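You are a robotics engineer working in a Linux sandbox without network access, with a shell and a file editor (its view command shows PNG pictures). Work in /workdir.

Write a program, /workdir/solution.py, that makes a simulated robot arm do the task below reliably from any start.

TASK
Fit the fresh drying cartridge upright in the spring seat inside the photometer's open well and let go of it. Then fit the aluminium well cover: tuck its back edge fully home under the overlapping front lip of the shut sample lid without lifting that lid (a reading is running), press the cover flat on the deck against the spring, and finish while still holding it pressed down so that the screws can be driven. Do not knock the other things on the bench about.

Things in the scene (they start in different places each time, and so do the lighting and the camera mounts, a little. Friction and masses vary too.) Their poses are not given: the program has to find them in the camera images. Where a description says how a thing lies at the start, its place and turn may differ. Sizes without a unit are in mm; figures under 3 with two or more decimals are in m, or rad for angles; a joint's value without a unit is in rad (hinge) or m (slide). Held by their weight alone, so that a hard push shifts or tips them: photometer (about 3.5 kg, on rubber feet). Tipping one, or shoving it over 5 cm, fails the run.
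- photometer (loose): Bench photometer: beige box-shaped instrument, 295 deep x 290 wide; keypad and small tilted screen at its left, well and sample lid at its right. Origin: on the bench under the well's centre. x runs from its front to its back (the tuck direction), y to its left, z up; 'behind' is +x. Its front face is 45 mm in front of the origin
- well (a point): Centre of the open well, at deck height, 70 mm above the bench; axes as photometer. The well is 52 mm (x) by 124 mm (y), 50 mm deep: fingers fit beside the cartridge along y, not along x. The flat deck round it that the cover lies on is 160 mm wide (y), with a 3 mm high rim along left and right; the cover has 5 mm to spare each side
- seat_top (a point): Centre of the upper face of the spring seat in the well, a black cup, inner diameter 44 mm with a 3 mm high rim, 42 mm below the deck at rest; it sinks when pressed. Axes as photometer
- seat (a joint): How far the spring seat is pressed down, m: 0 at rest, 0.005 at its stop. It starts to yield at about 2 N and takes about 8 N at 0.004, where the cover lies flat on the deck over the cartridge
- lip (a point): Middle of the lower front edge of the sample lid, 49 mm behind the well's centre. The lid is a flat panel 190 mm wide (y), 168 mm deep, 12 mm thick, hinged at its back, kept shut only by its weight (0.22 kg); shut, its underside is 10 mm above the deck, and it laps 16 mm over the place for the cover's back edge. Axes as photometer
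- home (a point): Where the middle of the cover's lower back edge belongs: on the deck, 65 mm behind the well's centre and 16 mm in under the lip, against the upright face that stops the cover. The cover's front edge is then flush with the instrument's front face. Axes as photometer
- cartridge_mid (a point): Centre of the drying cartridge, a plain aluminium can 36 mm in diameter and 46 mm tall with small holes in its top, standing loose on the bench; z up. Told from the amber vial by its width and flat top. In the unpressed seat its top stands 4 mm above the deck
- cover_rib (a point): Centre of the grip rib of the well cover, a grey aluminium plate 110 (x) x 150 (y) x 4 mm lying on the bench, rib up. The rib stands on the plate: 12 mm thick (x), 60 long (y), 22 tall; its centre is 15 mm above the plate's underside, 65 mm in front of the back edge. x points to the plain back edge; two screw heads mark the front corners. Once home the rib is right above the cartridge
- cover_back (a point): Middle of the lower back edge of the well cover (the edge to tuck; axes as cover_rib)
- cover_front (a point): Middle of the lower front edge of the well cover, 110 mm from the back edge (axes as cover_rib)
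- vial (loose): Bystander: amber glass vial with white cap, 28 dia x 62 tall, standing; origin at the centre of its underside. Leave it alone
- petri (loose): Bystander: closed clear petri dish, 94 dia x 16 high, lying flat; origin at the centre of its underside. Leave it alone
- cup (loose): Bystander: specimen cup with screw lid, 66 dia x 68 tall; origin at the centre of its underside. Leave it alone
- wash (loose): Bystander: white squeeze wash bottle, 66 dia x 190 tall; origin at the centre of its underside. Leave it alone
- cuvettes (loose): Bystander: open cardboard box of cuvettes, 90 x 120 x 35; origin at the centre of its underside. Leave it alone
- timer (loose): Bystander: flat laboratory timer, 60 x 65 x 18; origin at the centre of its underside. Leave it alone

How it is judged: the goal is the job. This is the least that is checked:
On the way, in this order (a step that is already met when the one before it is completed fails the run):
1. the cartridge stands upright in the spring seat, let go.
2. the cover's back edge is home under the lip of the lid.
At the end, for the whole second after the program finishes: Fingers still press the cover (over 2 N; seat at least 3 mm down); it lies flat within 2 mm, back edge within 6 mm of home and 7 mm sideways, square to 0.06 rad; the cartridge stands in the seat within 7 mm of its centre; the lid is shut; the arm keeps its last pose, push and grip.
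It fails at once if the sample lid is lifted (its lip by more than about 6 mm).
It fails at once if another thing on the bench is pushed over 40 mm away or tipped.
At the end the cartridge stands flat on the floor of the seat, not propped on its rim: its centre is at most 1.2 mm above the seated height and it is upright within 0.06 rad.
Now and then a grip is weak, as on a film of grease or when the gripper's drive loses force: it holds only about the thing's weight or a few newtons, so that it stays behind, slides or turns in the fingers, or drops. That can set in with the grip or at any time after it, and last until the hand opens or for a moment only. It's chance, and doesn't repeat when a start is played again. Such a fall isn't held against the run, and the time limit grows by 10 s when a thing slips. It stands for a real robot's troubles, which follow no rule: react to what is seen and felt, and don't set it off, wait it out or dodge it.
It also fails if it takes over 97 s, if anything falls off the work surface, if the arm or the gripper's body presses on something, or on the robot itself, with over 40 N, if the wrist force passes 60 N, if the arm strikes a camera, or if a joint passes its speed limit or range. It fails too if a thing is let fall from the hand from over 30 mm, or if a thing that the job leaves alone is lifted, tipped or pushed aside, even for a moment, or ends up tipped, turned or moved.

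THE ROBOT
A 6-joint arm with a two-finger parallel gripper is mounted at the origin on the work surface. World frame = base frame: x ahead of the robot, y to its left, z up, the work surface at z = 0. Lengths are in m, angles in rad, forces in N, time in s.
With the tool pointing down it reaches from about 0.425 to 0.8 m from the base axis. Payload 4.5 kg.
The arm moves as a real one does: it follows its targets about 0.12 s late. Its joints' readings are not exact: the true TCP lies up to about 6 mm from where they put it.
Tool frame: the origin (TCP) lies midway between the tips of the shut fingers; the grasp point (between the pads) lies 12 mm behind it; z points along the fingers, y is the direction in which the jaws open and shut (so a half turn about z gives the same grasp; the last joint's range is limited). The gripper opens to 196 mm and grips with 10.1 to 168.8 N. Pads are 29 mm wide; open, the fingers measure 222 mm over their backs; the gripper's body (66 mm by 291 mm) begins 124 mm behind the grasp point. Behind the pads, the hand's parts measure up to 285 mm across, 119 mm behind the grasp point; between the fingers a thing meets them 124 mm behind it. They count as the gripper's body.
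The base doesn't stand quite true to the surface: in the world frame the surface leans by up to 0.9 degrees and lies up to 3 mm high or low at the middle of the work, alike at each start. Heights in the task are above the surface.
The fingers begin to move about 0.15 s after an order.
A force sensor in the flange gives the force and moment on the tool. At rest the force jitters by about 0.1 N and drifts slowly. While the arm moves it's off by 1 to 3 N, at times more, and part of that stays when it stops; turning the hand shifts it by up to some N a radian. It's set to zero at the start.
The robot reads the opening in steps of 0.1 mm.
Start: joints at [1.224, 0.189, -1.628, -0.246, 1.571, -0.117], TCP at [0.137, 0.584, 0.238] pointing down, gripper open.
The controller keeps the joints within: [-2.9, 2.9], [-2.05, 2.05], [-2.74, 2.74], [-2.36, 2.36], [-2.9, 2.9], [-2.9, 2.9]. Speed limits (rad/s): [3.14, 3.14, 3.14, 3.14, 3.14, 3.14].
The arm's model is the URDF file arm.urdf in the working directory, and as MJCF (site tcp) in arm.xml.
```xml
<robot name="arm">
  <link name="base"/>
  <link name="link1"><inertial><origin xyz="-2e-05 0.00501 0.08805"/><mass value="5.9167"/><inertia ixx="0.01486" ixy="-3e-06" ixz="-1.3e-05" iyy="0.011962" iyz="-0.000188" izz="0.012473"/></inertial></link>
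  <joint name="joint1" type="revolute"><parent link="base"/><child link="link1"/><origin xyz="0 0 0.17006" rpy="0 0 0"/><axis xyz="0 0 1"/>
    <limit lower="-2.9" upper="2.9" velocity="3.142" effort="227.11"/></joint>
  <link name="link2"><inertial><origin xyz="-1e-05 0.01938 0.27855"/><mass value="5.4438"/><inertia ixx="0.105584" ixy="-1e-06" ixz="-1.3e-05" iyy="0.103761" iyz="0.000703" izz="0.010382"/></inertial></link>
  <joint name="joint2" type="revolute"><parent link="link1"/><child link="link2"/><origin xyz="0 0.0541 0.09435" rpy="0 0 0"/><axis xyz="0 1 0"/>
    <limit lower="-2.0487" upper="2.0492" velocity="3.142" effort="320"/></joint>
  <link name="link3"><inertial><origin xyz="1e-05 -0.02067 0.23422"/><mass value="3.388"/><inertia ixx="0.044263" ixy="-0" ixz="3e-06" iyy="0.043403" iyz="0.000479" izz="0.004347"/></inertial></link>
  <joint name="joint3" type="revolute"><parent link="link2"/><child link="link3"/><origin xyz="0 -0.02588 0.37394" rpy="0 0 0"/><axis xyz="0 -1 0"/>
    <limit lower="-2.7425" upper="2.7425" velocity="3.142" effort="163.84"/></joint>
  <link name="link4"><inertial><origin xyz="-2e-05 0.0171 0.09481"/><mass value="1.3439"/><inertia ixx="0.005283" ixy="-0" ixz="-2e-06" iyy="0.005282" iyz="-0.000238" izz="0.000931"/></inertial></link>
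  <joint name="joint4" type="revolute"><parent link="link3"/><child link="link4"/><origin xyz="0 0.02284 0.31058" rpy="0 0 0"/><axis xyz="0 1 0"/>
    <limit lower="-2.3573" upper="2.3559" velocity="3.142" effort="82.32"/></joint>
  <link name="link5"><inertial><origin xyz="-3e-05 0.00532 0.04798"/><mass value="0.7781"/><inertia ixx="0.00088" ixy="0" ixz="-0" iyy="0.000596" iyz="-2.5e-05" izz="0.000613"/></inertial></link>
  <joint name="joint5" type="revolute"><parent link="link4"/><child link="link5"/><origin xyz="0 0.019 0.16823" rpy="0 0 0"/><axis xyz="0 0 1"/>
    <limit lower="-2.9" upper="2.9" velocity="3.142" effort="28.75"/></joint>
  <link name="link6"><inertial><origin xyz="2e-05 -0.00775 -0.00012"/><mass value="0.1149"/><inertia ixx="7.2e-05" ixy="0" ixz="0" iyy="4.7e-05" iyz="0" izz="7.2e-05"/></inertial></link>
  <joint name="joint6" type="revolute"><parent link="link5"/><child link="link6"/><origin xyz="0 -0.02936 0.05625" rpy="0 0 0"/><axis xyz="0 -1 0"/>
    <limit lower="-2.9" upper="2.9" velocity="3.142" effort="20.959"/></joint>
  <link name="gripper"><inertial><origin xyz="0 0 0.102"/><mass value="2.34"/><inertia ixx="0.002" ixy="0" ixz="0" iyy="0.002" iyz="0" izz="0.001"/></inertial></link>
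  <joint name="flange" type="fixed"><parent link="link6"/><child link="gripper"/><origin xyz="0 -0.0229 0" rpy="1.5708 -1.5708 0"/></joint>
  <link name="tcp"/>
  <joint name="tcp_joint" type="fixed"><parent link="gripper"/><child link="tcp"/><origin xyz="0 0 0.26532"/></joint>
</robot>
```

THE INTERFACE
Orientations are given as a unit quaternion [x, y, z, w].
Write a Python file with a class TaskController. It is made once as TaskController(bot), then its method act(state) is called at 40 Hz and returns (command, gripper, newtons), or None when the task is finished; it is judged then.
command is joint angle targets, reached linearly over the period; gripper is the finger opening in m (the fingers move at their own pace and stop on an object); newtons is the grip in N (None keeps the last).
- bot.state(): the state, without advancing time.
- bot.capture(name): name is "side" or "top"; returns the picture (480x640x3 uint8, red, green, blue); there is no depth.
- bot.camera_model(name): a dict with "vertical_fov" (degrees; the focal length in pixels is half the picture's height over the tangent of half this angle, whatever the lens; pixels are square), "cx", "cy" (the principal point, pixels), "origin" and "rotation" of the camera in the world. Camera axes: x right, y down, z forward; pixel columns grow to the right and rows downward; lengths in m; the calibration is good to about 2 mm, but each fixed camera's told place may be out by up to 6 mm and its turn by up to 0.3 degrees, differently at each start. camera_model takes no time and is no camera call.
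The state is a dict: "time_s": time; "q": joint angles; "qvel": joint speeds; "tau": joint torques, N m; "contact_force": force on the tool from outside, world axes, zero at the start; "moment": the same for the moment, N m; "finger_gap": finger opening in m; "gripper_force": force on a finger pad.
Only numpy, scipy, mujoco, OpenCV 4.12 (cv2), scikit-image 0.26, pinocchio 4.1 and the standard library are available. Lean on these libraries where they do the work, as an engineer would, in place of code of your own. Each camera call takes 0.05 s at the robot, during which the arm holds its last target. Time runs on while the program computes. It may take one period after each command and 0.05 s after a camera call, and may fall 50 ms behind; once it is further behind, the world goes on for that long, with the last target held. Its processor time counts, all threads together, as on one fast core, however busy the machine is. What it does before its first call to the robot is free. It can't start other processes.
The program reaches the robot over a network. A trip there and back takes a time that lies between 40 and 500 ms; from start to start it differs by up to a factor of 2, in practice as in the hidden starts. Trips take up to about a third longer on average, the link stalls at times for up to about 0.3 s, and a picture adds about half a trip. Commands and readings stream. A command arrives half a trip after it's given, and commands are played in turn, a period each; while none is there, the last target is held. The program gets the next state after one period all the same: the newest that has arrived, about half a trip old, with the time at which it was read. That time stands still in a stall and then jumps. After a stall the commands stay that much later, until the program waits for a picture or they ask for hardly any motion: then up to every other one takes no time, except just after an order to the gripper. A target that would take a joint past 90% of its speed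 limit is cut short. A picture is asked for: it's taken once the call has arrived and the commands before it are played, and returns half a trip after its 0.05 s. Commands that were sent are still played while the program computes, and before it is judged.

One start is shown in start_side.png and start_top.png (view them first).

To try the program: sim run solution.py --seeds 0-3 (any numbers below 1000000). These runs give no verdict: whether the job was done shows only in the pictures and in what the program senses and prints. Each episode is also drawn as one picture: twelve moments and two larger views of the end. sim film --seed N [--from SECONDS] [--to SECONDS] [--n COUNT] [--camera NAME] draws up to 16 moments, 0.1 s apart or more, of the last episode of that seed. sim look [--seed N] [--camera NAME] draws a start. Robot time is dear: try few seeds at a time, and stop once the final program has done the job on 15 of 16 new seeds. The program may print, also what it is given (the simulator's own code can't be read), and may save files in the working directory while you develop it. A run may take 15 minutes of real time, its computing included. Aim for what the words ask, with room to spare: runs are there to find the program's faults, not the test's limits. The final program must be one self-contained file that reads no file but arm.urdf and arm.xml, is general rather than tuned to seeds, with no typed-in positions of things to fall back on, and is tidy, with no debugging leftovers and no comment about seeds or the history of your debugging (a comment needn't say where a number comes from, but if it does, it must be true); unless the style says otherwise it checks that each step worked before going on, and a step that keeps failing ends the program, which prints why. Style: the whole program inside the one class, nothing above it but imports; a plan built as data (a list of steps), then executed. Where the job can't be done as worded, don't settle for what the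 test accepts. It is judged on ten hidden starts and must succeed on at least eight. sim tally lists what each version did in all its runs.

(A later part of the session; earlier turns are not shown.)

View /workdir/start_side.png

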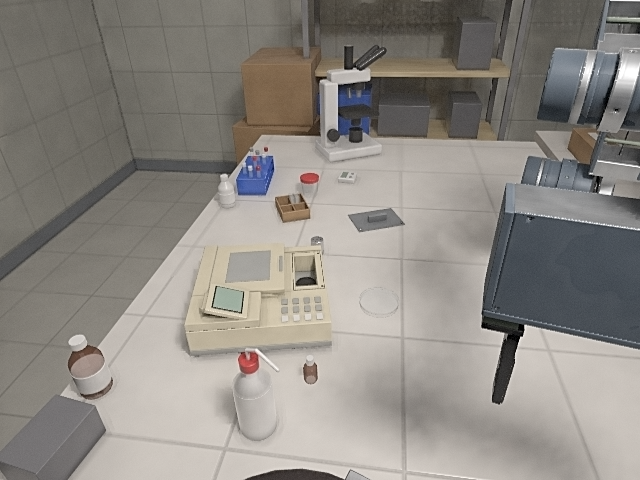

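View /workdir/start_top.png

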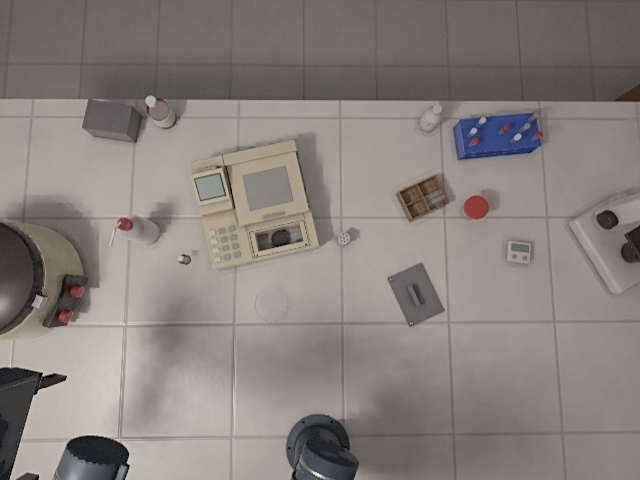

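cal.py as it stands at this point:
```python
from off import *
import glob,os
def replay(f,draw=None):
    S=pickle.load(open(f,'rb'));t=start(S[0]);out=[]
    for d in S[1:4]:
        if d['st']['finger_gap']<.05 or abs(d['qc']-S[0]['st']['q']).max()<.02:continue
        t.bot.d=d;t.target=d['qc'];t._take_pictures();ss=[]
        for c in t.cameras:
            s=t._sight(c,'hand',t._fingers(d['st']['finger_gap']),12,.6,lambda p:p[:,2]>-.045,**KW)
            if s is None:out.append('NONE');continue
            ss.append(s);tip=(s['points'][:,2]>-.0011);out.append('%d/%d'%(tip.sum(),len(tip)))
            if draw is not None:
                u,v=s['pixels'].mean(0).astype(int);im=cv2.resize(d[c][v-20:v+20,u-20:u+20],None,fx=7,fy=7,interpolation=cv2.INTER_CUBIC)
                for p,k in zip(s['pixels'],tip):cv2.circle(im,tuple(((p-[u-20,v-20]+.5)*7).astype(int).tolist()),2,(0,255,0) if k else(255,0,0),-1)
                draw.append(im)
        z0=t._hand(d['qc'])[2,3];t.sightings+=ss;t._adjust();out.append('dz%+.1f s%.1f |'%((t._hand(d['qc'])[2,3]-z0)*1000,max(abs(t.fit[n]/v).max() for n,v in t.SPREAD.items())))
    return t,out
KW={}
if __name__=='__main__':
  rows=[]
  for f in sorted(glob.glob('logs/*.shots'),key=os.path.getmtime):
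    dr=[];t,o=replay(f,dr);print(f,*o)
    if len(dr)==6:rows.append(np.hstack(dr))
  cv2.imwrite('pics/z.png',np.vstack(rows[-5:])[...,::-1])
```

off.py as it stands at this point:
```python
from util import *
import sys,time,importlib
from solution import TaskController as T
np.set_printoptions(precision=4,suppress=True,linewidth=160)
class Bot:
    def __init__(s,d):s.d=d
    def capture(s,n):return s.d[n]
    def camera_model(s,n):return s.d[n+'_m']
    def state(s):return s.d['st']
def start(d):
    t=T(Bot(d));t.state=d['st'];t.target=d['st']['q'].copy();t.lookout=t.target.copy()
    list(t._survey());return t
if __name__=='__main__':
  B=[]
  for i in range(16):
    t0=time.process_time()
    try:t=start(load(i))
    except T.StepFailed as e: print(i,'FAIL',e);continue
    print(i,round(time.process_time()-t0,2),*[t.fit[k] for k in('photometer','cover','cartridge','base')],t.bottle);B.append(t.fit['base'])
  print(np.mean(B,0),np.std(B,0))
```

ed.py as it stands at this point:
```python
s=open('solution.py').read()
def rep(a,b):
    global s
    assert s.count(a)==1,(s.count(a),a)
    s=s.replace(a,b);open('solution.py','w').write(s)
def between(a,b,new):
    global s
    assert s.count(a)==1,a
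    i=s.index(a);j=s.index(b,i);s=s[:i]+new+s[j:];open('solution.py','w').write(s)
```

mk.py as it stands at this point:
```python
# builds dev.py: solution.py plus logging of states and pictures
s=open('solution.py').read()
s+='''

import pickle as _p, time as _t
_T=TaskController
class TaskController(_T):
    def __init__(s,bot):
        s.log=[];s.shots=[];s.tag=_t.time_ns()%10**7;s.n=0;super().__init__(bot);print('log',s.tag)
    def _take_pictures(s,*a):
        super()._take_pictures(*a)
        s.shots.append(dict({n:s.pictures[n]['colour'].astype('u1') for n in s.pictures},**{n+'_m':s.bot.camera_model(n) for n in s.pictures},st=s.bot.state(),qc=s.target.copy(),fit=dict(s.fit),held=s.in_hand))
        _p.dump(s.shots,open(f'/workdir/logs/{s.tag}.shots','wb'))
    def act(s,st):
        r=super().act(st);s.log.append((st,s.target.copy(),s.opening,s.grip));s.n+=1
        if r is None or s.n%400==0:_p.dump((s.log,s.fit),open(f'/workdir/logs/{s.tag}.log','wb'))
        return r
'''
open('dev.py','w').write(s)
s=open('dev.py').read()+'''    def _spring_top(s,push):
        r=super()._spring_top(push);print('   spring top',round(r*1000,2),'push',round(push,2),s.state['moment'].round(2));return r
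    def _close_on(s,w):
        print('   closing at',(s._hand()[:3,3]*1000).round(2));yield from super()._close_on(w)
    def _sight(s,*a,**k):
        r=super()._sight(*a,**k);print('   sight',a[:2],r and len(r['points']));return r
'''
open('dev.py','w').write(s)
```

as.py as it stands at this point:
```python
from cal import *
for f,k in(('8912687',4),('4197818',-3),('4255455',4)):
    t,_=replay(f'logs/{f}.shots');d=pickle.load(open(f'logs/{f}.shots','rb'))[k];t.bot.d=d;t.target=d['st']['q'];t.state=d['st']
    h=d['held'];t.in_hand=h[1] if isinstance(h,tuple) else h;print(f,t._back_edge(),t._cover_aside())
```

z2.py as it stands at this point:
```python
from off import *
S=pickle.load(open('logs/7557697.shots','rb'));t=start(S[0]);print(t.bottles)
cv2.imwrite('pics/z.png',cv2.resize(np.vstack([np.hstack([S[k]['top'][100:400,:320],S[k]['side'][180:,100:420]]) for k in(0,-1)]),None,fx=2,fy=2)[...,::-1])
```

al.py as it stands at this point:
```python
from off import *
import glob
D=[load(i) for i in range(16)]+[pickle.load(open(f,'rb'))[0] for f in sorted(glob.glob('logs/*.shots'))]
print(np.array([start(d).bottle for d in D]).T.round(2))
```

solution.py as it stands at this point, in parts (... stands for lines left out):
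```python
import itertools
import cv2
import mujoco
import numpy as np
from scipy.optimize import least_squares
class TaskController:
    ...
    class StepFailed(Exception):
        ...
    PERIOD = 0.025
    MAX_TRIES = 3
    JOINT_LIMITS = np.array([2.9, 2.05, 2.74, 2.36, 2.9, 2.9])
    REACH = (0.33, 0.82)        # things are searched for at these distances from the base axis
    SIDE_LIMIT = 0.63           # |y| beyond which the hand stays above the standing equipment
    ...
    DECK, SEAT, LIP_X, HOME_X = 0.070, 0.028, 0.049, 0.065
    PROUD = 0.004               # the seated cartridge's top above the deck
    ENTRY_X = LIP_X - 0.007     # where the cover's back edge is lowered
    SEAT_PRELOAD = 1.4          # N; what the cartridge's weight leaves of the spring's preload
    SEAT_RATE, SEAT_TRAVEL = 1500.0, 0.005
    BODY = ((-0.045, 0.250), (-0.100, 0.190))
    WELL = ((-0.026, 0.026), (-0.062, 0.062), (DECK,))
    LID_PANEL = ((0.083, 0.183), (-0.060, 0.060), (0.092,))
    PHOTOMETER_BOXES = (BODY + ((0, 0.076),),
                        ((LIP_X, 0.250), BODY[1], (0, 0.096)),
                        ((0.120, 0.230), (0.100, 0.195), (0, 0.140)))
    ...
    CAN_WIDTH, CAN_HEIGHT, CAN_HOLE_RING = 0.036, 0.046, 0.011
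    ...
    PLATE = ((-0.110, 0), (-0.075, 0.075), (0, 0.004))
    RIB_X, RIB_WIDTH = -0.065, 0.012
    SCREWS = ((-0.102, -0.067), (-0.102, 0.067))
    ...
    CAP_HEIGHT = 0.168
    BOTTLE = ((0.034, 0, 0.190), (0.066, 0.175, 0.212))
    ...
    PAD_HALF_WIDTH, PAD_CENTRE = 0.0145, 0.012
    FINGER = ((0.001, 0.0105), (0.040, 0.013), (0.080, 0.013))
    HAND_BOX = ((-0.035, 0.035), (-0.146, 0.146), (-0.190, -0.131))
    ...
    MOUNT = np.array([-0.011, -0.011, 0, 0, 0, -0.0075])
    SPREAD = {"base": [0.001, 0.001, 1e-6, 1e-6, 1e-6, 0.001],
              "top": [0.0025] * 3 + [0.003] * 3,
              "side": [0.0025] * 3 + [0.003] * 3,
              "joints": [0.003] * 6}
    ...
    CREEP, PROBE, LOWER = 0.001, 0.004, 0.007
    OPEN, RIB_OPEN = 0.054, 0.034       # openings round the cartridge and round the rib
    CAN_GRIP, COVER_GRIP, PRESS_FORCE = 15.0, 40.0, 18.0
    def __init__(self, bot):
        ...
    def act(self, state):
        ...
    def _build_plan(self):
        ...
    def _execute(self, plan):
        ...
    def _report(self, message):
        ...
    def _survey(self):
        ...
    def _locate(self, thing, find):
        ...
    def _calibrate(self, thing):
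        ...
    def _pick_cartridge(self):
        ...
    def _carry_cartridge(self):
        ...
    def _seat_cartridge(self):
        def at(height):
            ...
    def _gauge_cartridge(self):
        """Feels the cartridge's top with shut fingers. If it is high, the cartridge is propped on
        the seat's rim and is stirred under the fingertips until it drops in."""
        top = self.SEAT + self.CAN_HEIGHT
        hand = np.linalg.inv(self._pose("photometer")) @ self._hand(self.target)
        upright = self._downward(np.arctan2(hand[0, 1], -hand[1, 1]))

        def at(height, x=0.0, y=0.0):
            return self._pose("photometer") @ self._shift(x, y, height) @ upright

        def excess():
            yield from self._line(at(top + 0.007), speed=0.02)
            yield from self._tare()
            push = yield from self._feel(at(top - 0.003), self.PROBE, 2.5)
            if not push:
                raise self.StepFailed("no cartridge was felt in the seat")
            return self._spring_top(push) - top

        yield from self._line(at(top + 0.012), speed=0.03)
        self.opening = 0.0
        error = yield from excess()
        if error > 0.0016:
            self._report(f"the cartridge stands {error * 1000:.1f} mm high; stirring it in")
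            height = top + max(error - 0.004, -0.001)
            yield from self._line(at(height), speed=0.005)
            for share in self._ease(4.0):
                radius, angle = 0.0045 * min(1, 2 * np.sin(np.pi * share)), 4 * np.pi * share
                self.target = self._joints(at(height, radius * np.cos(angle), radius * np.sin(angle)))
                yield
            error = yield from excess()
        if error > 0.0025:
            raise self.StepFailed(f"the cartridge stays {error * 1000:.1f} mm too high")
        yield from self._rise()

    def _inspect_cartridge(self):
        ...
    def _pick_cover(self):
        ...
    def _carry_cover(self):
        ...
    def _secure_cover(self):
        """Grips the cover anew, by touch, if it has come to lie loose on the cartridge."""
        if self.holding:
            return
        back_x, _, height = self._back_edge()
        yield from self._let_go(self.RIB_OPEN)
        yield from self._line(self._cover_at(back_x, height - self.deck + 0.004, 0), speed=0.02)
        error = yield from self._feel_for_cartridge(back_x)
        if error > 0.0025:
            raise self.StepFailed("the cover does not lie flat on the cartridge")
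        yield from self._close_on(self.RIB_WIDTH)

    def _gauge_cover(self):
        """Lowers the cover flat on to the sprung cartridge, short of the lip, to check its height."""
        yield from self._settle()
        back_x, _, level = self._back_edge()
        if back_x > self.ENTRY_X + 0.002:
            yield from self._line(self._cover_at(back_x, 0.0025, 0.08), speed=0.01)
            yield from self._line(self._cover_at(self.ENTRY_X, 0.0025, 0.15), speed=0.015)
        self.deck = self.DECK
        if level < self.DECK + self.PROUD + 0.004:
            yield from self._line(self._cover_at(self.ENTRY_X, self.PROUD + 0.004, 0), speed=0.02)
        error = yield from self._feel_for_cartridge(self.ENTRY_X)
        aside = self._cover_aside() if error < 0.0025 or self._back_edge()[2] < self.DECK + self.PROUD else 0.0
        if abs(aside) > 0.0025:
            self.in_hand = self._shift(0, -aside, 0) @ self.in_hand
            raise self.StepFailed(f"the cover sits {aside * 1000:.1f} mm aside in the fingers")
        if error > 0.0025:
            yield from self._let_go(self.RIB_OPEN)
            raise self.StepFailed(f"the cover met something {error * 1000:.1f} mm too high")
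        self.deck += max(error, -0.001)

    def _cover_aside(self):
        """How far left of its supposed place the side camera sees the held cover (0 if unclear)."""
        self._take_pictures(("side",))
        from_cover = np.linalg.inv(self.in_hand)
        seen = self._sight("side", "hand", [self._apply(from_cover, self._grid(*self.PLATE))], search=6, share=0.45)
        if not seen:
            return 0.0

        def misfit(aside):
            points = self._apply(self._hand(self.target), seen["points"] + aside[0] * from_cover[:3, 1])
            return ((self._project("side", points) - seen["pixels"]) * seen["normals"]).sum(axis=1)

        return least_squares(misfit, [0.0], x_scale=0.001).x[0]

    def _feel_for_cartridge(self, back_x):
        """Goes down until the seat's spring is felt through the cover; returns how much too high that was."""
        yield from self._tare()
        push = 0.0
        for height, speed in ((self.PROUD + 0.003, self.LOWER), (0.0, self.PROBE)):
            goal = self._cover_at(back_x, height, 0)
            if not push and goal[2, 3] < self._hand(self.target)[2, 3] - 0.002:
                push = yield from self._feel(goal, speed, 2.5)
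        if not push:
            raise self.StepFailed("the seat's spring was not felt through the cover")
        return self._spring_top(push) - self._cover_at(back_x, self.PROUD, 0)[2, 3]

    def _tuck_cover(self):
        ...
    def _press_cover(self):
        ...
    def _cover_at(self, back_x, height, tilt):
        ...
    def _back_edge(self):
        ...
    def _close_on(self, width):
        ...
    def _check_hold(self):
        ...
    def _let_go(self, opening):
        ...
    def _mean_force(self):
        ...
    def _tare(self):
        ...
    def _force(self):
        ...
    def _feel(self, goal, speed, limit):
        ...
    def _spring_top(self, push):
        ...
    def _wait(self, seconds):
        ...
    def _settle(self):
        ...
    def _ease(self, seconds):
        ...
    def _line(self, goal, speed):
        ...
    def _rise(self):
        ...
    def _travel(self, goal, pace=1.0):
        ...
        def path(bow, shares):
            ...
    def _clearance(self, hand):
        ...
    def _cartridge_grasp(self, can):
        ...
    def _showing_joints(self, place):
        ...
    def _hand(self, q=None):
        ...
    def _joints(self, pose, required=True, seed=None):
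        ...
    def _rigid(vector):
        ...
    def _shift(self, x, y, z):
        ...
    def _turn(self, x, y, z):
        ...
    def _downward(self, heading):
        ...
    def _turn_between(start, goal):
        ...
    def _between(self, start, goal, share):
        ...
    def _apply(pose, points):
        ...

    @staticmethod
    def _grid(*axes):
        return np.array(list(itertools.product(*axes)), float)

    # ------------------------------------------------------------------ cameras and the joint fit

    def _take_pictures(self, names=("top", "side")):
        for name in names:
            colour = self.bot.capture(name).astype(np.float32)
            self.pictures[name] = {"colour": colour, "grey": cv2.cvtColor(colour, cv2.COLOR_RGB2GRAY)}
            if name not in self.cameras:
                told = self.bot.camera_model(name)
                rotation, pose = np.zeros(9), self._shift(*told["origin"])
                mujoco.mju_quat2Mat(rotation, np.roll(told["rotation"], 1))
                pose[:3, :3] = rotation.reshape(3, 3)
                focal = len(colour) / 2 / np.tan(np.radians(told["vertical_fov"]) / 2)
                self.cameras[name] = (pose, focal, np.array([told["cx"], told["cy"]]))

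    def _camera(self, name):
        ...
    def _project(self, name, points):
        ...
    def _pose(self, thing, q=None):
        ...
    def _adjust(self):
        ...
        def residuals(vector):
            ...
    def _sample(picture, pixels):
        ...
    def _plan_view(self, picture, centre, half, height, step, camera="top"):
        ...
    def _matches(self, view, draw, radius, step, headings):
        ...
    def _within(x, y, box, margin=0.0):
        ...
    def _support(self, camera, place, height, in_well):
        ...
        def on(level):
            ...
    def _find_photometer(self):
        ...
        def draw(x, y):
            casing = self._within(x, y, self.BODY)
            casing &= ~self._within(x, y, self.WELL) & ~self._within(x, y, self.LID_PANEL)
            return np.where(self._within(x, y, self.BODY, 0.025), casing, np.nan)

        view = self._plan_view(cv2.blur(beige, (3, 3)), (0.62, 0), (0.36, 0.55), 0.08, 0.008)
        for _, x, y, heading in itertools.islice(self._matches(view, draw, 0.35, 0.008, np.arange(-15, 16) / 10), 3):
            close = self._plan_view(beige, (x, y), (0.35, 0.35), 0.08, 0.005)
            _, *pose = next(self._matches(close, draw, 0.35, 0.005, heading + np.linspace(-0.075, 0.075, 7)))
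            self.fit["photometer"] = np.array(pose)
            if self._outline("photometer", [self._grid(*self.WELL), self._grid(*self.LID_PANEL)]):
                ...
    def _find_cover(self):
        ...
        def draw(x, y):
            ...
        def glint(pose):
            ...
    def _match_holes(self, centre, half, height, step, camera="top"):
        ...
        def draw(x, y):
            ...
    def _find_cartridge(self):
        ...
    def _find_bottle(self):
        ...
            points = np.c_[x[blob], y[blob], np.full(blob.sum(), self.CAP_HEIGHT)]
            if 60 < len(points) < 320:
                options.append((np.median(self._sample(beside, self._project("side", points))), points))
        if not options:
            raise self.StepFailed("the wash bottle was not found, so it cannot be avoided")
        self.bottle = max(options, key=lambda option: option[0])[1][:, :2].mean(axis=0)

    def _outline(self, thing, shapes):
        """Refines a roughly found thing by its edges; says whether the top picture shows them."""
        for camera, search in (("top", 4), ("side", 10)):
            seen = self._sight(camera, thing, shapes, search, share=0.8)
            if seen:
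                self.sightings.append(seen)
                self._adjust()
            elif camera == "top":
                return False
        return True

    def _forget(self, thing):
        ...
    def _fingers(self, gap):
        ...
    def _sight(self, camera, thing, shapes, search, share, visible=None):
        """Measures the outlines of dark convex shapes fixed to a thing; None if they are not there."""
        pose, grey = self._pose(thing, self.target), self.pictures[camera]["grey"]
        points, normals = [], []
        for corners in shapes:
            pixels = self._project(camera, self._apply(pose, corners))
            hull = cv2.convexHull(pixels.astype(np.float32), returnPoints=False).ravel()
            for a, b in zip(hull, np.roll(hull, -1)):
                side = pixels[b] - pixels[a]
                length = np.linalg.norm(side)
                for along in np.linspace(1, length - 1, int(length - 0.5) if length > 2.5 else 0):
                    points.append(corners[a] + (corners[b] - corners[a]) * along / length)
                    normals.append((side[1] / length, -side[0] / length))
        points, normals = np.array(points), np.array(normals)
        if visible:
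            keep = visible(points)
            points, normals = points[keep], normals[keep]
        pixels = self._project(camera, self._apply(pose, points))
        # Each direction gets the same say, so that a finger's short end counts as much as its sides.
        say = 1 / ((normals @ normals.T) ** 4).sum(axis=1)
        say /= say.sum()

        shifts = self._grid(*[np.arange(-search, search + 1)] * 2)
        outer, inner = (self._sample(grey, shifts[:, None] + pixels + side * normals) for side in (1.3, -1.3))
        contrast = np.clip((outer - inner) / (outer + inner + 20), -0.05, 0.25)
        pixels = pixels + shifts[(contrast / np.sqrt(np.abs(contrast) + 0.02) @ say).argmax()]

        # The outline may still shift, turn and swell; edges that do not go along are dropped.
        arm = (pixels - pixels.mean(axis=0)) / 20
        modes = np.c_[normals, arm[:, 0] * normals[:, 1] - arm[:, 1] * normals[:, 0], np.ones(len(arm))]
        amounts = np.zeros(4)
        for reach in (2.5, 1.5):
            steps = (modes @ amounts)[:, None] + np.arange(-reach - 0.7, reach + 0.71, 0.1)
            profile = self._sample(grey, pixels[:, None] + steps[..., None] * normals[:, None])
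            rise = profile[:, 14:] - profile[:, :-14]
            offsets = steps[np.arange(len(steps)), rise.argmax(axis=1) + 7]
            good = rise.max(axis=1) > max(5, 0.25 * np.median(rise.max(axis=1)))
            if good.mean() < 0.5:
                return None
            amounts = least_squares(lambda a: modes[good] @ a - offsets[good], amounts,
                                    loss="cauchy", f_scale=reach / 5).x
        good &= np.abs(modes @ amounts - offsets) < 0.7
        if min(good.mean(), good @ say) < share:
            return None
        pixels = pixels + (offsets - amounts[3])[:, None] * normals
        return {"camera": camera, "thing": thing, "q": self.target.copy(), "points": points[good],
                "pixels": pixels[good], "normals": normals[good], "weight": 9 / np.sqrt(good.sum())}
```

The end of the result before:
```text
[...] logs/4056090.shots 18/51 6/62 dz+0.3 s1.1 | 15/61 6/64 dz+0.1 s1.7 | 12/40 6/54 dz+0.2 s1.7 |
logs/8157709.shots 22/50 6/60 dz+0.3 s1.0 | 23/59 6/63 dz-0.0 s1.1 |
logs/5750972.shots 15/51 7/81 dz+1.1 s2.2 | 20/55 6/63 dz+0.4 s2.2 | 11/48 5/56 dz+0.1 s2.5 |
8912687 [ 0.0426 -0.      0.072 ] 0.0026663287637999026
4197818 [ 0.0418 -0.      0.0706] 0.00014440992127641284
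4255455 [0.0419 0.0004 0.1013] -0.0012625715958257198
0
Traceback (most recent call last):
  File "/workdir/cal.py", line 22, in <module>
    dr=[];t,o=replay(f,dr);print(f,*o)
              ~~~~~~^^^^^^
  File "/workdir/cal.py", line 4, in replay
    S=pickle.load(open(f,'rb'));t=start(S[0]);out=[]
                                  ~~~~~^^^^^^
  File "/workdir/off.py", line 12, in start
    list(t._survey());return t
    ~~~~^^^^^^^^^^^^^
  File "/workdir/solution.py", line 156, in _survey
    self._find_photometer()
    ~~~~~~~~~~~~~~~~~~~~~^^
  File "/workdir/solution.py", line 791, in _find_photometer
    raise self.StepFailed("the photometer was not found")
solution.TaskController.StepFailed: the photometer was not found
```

```bash
cd /workdir; cat > as.py <<'E'
from cal import *
o=[]
for f,k in(('8912687',4),('8912687',5),('4197818',-3),('4255455',4)):
    t,_=replay(f'logs/{f}.shots');d=pickle.load(open(f'logs/{f}.shots','rb'))[k];t.bot.d=d;t.target=d['st']['q'];t.state=d['st']
    h=d['held'];t.in_hand=h[1] if isinstance(h,tuple) else h
    og=t._sight;L=[]
    def ss(*a,**k):r=og(*a,**k);L.append(r);return r
    t._sight=ss
    print(f,t._back_edge(),t._cover_aside());s=L[0]
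    if s is None:continue
    u,v=s['pixels'].mean(0).astype(int);im=cv2.resize(d['side'][v-35:v+35,u-50:u+50],None,fx=8,fy=8,interpolation=cv2.INTER_CUBIC)
    for P,c in((s['pixels'],(0,255,0)),(t._project('side',t._apply(t._hand(),s['points'])),(255,0,0))):
        for p in P:cv2.circle(im,tuple(((p-[u-50,v-35]+.5)*8).astype(int).tolist()),2,c,-1)
    o.append(im)
o+=[0*o[0]]*(4-len(o))
cv2.imwrite('pics/z.png',np.vstack([np.hstack(o[:2]),np.hstack(o[2:])])[...,::-1])
E
python as.py
cat > sh.py <<'E'
from off import *
import glob,solution,re
src=open('solution.py').read().replace("        if min(good.mean(), good @ say) < share:","        LOG.append('%s %s %.2f %.2f m%.0f'%(camera,thing[:3],good.mean(),good@say,np.median(rise.max(1))))\n        if min(good.mean(), good @ say) < share:")
g={'LOG':[]};exec(src,g);import off;off.T=g['TaskController']
D=[load(i) for i in range(16)]+[pickle.load(open(f,'rb'))[0] for f in sorted(glob.glob('logs/*.shots'))]
for d in D:
    g['LOG'].clear()
    try:off.start(d)
    except Exception as e:print(e)
    if min(float(x) for l in g['LOG'] for x in l.split()[2:4])<.9:print(g['LOG'])
E
OMP_NUM_THREADS=1 python sh.py
```

View /workdir/pics/z.png

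```text
8912687 [ 0.0426 -0.      0.072 ] 0.0026663287637999026
8912687 [ 0.0428 -0.0002  0.0711] 0.0014191705669882196
4197818 [ 0.0418 -0.      0.0706] 0.00014440992127641284
4255455 [0.0419 0.0004 0.1013] -0.0012625715958257198
['top pho 0.99 0.99 m32', 'side pho 0.98 0.98 m63', 'top cov 0.98 0.97 m31', 'side cov 0.88 0.90 m75', 'top cov 0.98 0.98 m30', 'side cov 0.88 0.90 m75']
['top pho 0.95 0.96 m33', 'side pho 1.00 1.00 m46', 'top cov 1.00 1.00 m30', 'side cov 0.87 0.87 m58', 'top cov 0.99 0.99 m30', 'side cov 0.87 0.87 m58']
the photometer was not found
['top pho 0.80 0.81 m36']
['top pho 0.99 0.99 m35', 'side pho 0.84 0.84 m57', 'top cov 0.97 0.97 m30', 'side cov 1.00 1.00 m65', 'top cov 0.96 0.96 m30', 'side cov 1.00 1.00 m65']
['top pho 0.93 0.95 m32', 'side pho 0.89 0.89 m62', 'top cov 0.99 0.99 m29', 'side cov 0.95 0.95 m62', 'top cov 0.99 0.99 m28', 'side cov 0.94 0.94 m62']
['top pho 0.99 0.99 m40', 'side pho 0.88 0.88 m72', 'top cov 0.97 0.97 m33', 'side cov 0.97 0.97 m73', 'top cov 0.97 0.97 m33', 'side cov 0.97 0.97 m73']
['top pho 0.99 0.99 m29', 'side pho 0.90 0.90 m50', 'top cov 0.99 0.99 m34', 'side cov 0.79 0.81 m62', 'top cov 0.99 1.00 m34', 'side cov 0.80 0.82 m62']
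['top pho 1.00 1.00 m31', 'side pho 0.89 0.89 m57', 'top cov 1.00 1.00 m29', 'side cov 1.00 1.00 m78', 'top cov 1.00 1.00 m29', 'side cov 1.00 1.00 m78']
['top pho 0.93 0.95 m32', 'side pho 0.89 0.89 m62', 'top cov 0.99 0.99 m29', 'side cov 0.95 0.95 m62', 'top cov 0.99 0.99 m28', 'side cov 0.94 0.94 m62']
['top pho 0.93 0.95 m32', 'side pho 0.89 0.89 m62', 'top cov 0.99 0.99 m29', 'side cov 0.95 0.95 m62', 'top cov 0.99 0.99 m28', 'side cov 0.94 0.94 m62']
```

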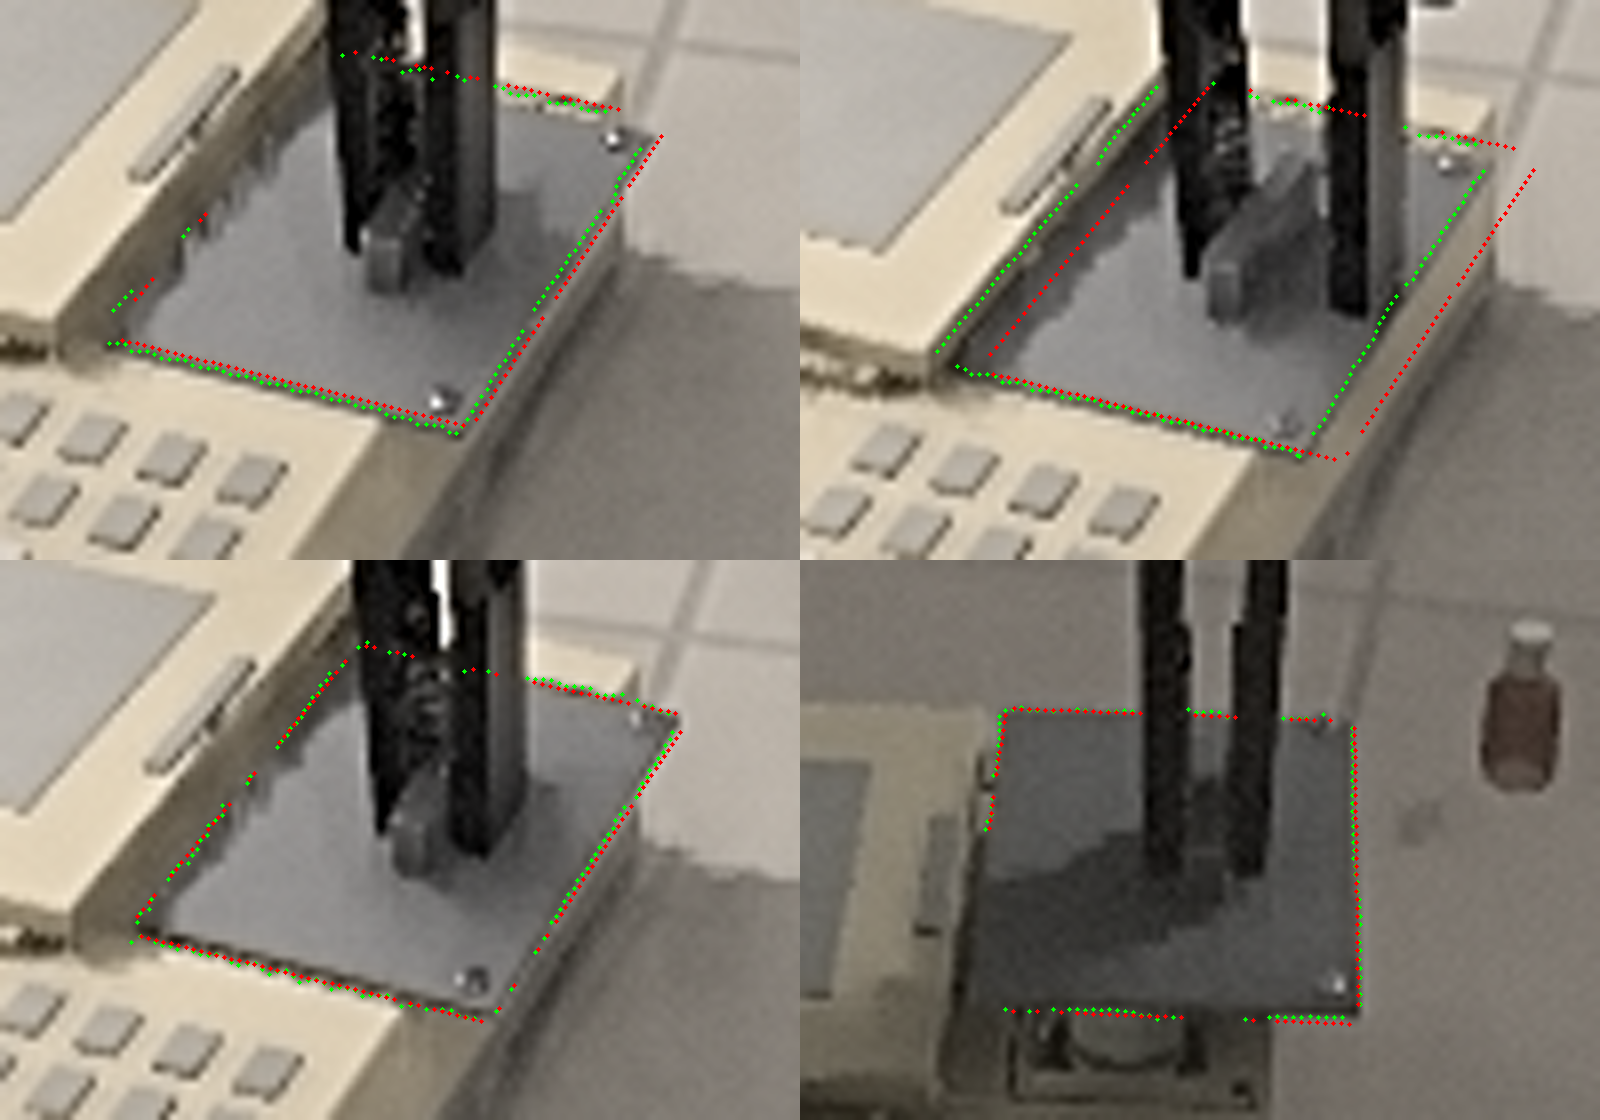

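```bash
cd /workdir; python - <<'E'
from ed import *
between("        aside = self._cover_aside()","        if error > 0.0025:\n            yield from self._let_go(self.RIB_OPEN)","")
between("    def _cover_aside","    def _feel_for_cartridge","")
rep("    def _take_pictures(self, names=(\"top\", \"side\")):\n        for name in names:","    def _take_pictures(self):\n        for name in (\"top\", \"side\"):")
rep("def _outline(self, thing, shapes):","def _outline(self, thing, shapes, share=0.8):")
rep("search, share=0.8)","search, share)")
rep("self._grid(*self.LID_PANEL)]):","self._grid(*self.LID_PANEL)], share=0.65):")
rep('''        """Measures the outlines of dark convex shapes fixed to a thing; None if they are not there."""''','''        """Measures the outlines of dark convex shapes fixed to a thing, within `search` pixels of
        where they are expected; None if less than `share` of them is there."""''')
E
OMP_NUM_THREADS=1 python cal.py | tail -16; python mk.py
cat dev.py > injx.py; cat >> injx.py <<'E'
    def _let_go(s,o):
        if s.holding and s.grip==15 and not hasattr(s,'once'):
            s.once=1
            h=s._hand(s.target);up=s._shift(0,0,.008)
            yield from s._line(up@h,.02)
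            d=s._shift(*(s._pose('photometer')[:3,0]*-.006))
            yield from s._line(d@up@h,.02)
            yield from s._line(d@s._shift(0,0,.003)@h,.01)
            yield from s._settle()
        yield from super()._let_go(o)
E
sim run injx.py --seeds 205 | grep -v -e sight
```

```text
logs/8157709.shots 22/50 6/60 dz+0.3 s1.0 | 23/59 6/63 dz-0.0 s1.1 |
logs/5750972.shots 15/51 7/81 dz+1.1 s2.2 | 20/55 6/63 dz+0.4 s2.2 | 11/48 5/56 dz+0.1 s2.5 |
logs/3587619.shots 14/56 6/64 dz+1.7 s0.8 | 13/57 6/59 dz-0.0 s1.0 | 22/56 6/57 dz-0.1 s1.0 |
logs/403332.shots 14/50 6/59 dz+1.3 s2.0 | 23/56 7/78 dz+0.4 s1.8 | 15/51 4/57 dz-0.1 s1.8 |
logs/5819046.shots 15/56 6/77 dz+1.9 s1.2 | 15/58 6/61 dz-0.4 s1.8 |
logs/2553423.shots 17/44 8/74 dz+1.6 s0.8 | 15/48 6/63 dz-0.1 s1.6 | 14/52 4/55 dz+0.1 s1.4 |
logs/8912275.shots 15/47 5/69 dz+1.5 s1.8 | 16/49 24/69 dz-0.7 s2.0 | 14/61 6/57 dz+0.4 s2.5 |
logs/9062993.shots 11/46 6/60 dz+0.8 s0.7 | 23/56 5/61 dz+0.1 s0.9 | 22/57 4/54 dz+0.4 s1.3 |
logs/7557697.shots 17/53 6/58 dz+1.2 s1.4 | 25/61 24/71 dz+0.2 s1.3 | 23/57 4/55 dz-0.1 s1.4 |
logs/3436558.shots 21/57 6/69 dz+1.9 s1.2 | 16/60 12/68 dz+0.3 s1.5 | 23/58 6/60 dz-0.1 s1.7 |
logs/8129694.shots 17/50 6/65 dz+0.9 s1.9 | 26/62 32/72 dz+0.2 s2.0 | 13/52 6/57 dz-0.1 s2.1 |
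logs/4192418.shots 14/53 6/69 dz+0.3 s1.5 | 10/44 6/58 dz+0.4 s1.7 | 22/59 4/52 dz+0.5 s1.7 |
logs/5910355.shots 23/60 6/61 dz+0.2 s0.7 | 15/58 13/79 dz-0.8 s1.9 | 25/61 4/55 dz+0.1 s1.8 |
logs/9050807.shots 22/60 6/63 dz+0.5 s1.1 | 14/56 21/82 dz-0.1 s2.0 | 23/58 4/57 dz+0.1 s1.6 |
logs/8912687.shots 24/62 6/64 dz+0.7 s1.1 | 14/58 23/73 dz-0.1 s1.7 | 24/54 4/56 dz+0.1 s1.6 |
logs/4197818.shots 24/62 6/63 dz+0.9 s1.1 | 16/60 23/76 dz-0.1 s1.8 |
seed 205: ran (79.35 s, 1.19 s of it while the program computed)
  peaks (forces smoothed over 0.04 s; joint_speed as a share of its limit): {'wrist_N': 24.05, 'joint_speed': 0.71}
  printed:
    log 8524178
      0.0 s  survey: done
      3.7 s  calibrate at well: done
      6.1 s  calibrate at cartridge: done
      6.1 s  locate cartridge: done
       closing at [565.54 355.63  47.85]
     11.9 s  pick cartridge: done
     14.6 s  carry cartridge: done
       spring top 50.19 push 7.53 [-0.12  0.43  0.05]
     26.5 s  seat cartridge: done
       spring top 75.69 push 5.2 [-0.03  0.38  0.05]
     30.6 s  the cartridge stands 1.7 mm high; stirring it in
       spring top 74.08 push 5.31 [-0.01  0.38  0.06]
     39.8 s  gauge cartridge: done
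     42.2 s  calibrate at cover: done
     43.3 s  inspect cartridge: done
     43.3 s  locate cover: done
       closing at [ 541.98 -209.46    3.97]
     54.4 s  pick cover: done
     56.2 s  carry cover: done
     56.2 s  secure cover: done
       spring top 77.32 push 5.26 [-0.09  0.14  0.01]
     62.1 s  gauge cover: done
     69.7 s  tuck cover: done
     77.7 s  press cover: done
    Finished: the cover is held down with 18 N, its back edge 0.6 mm from the stop and 0.5 mm above the deck.
seed 205 drawn, picture: /workdir/pics/film_54_205.png
1 run
```

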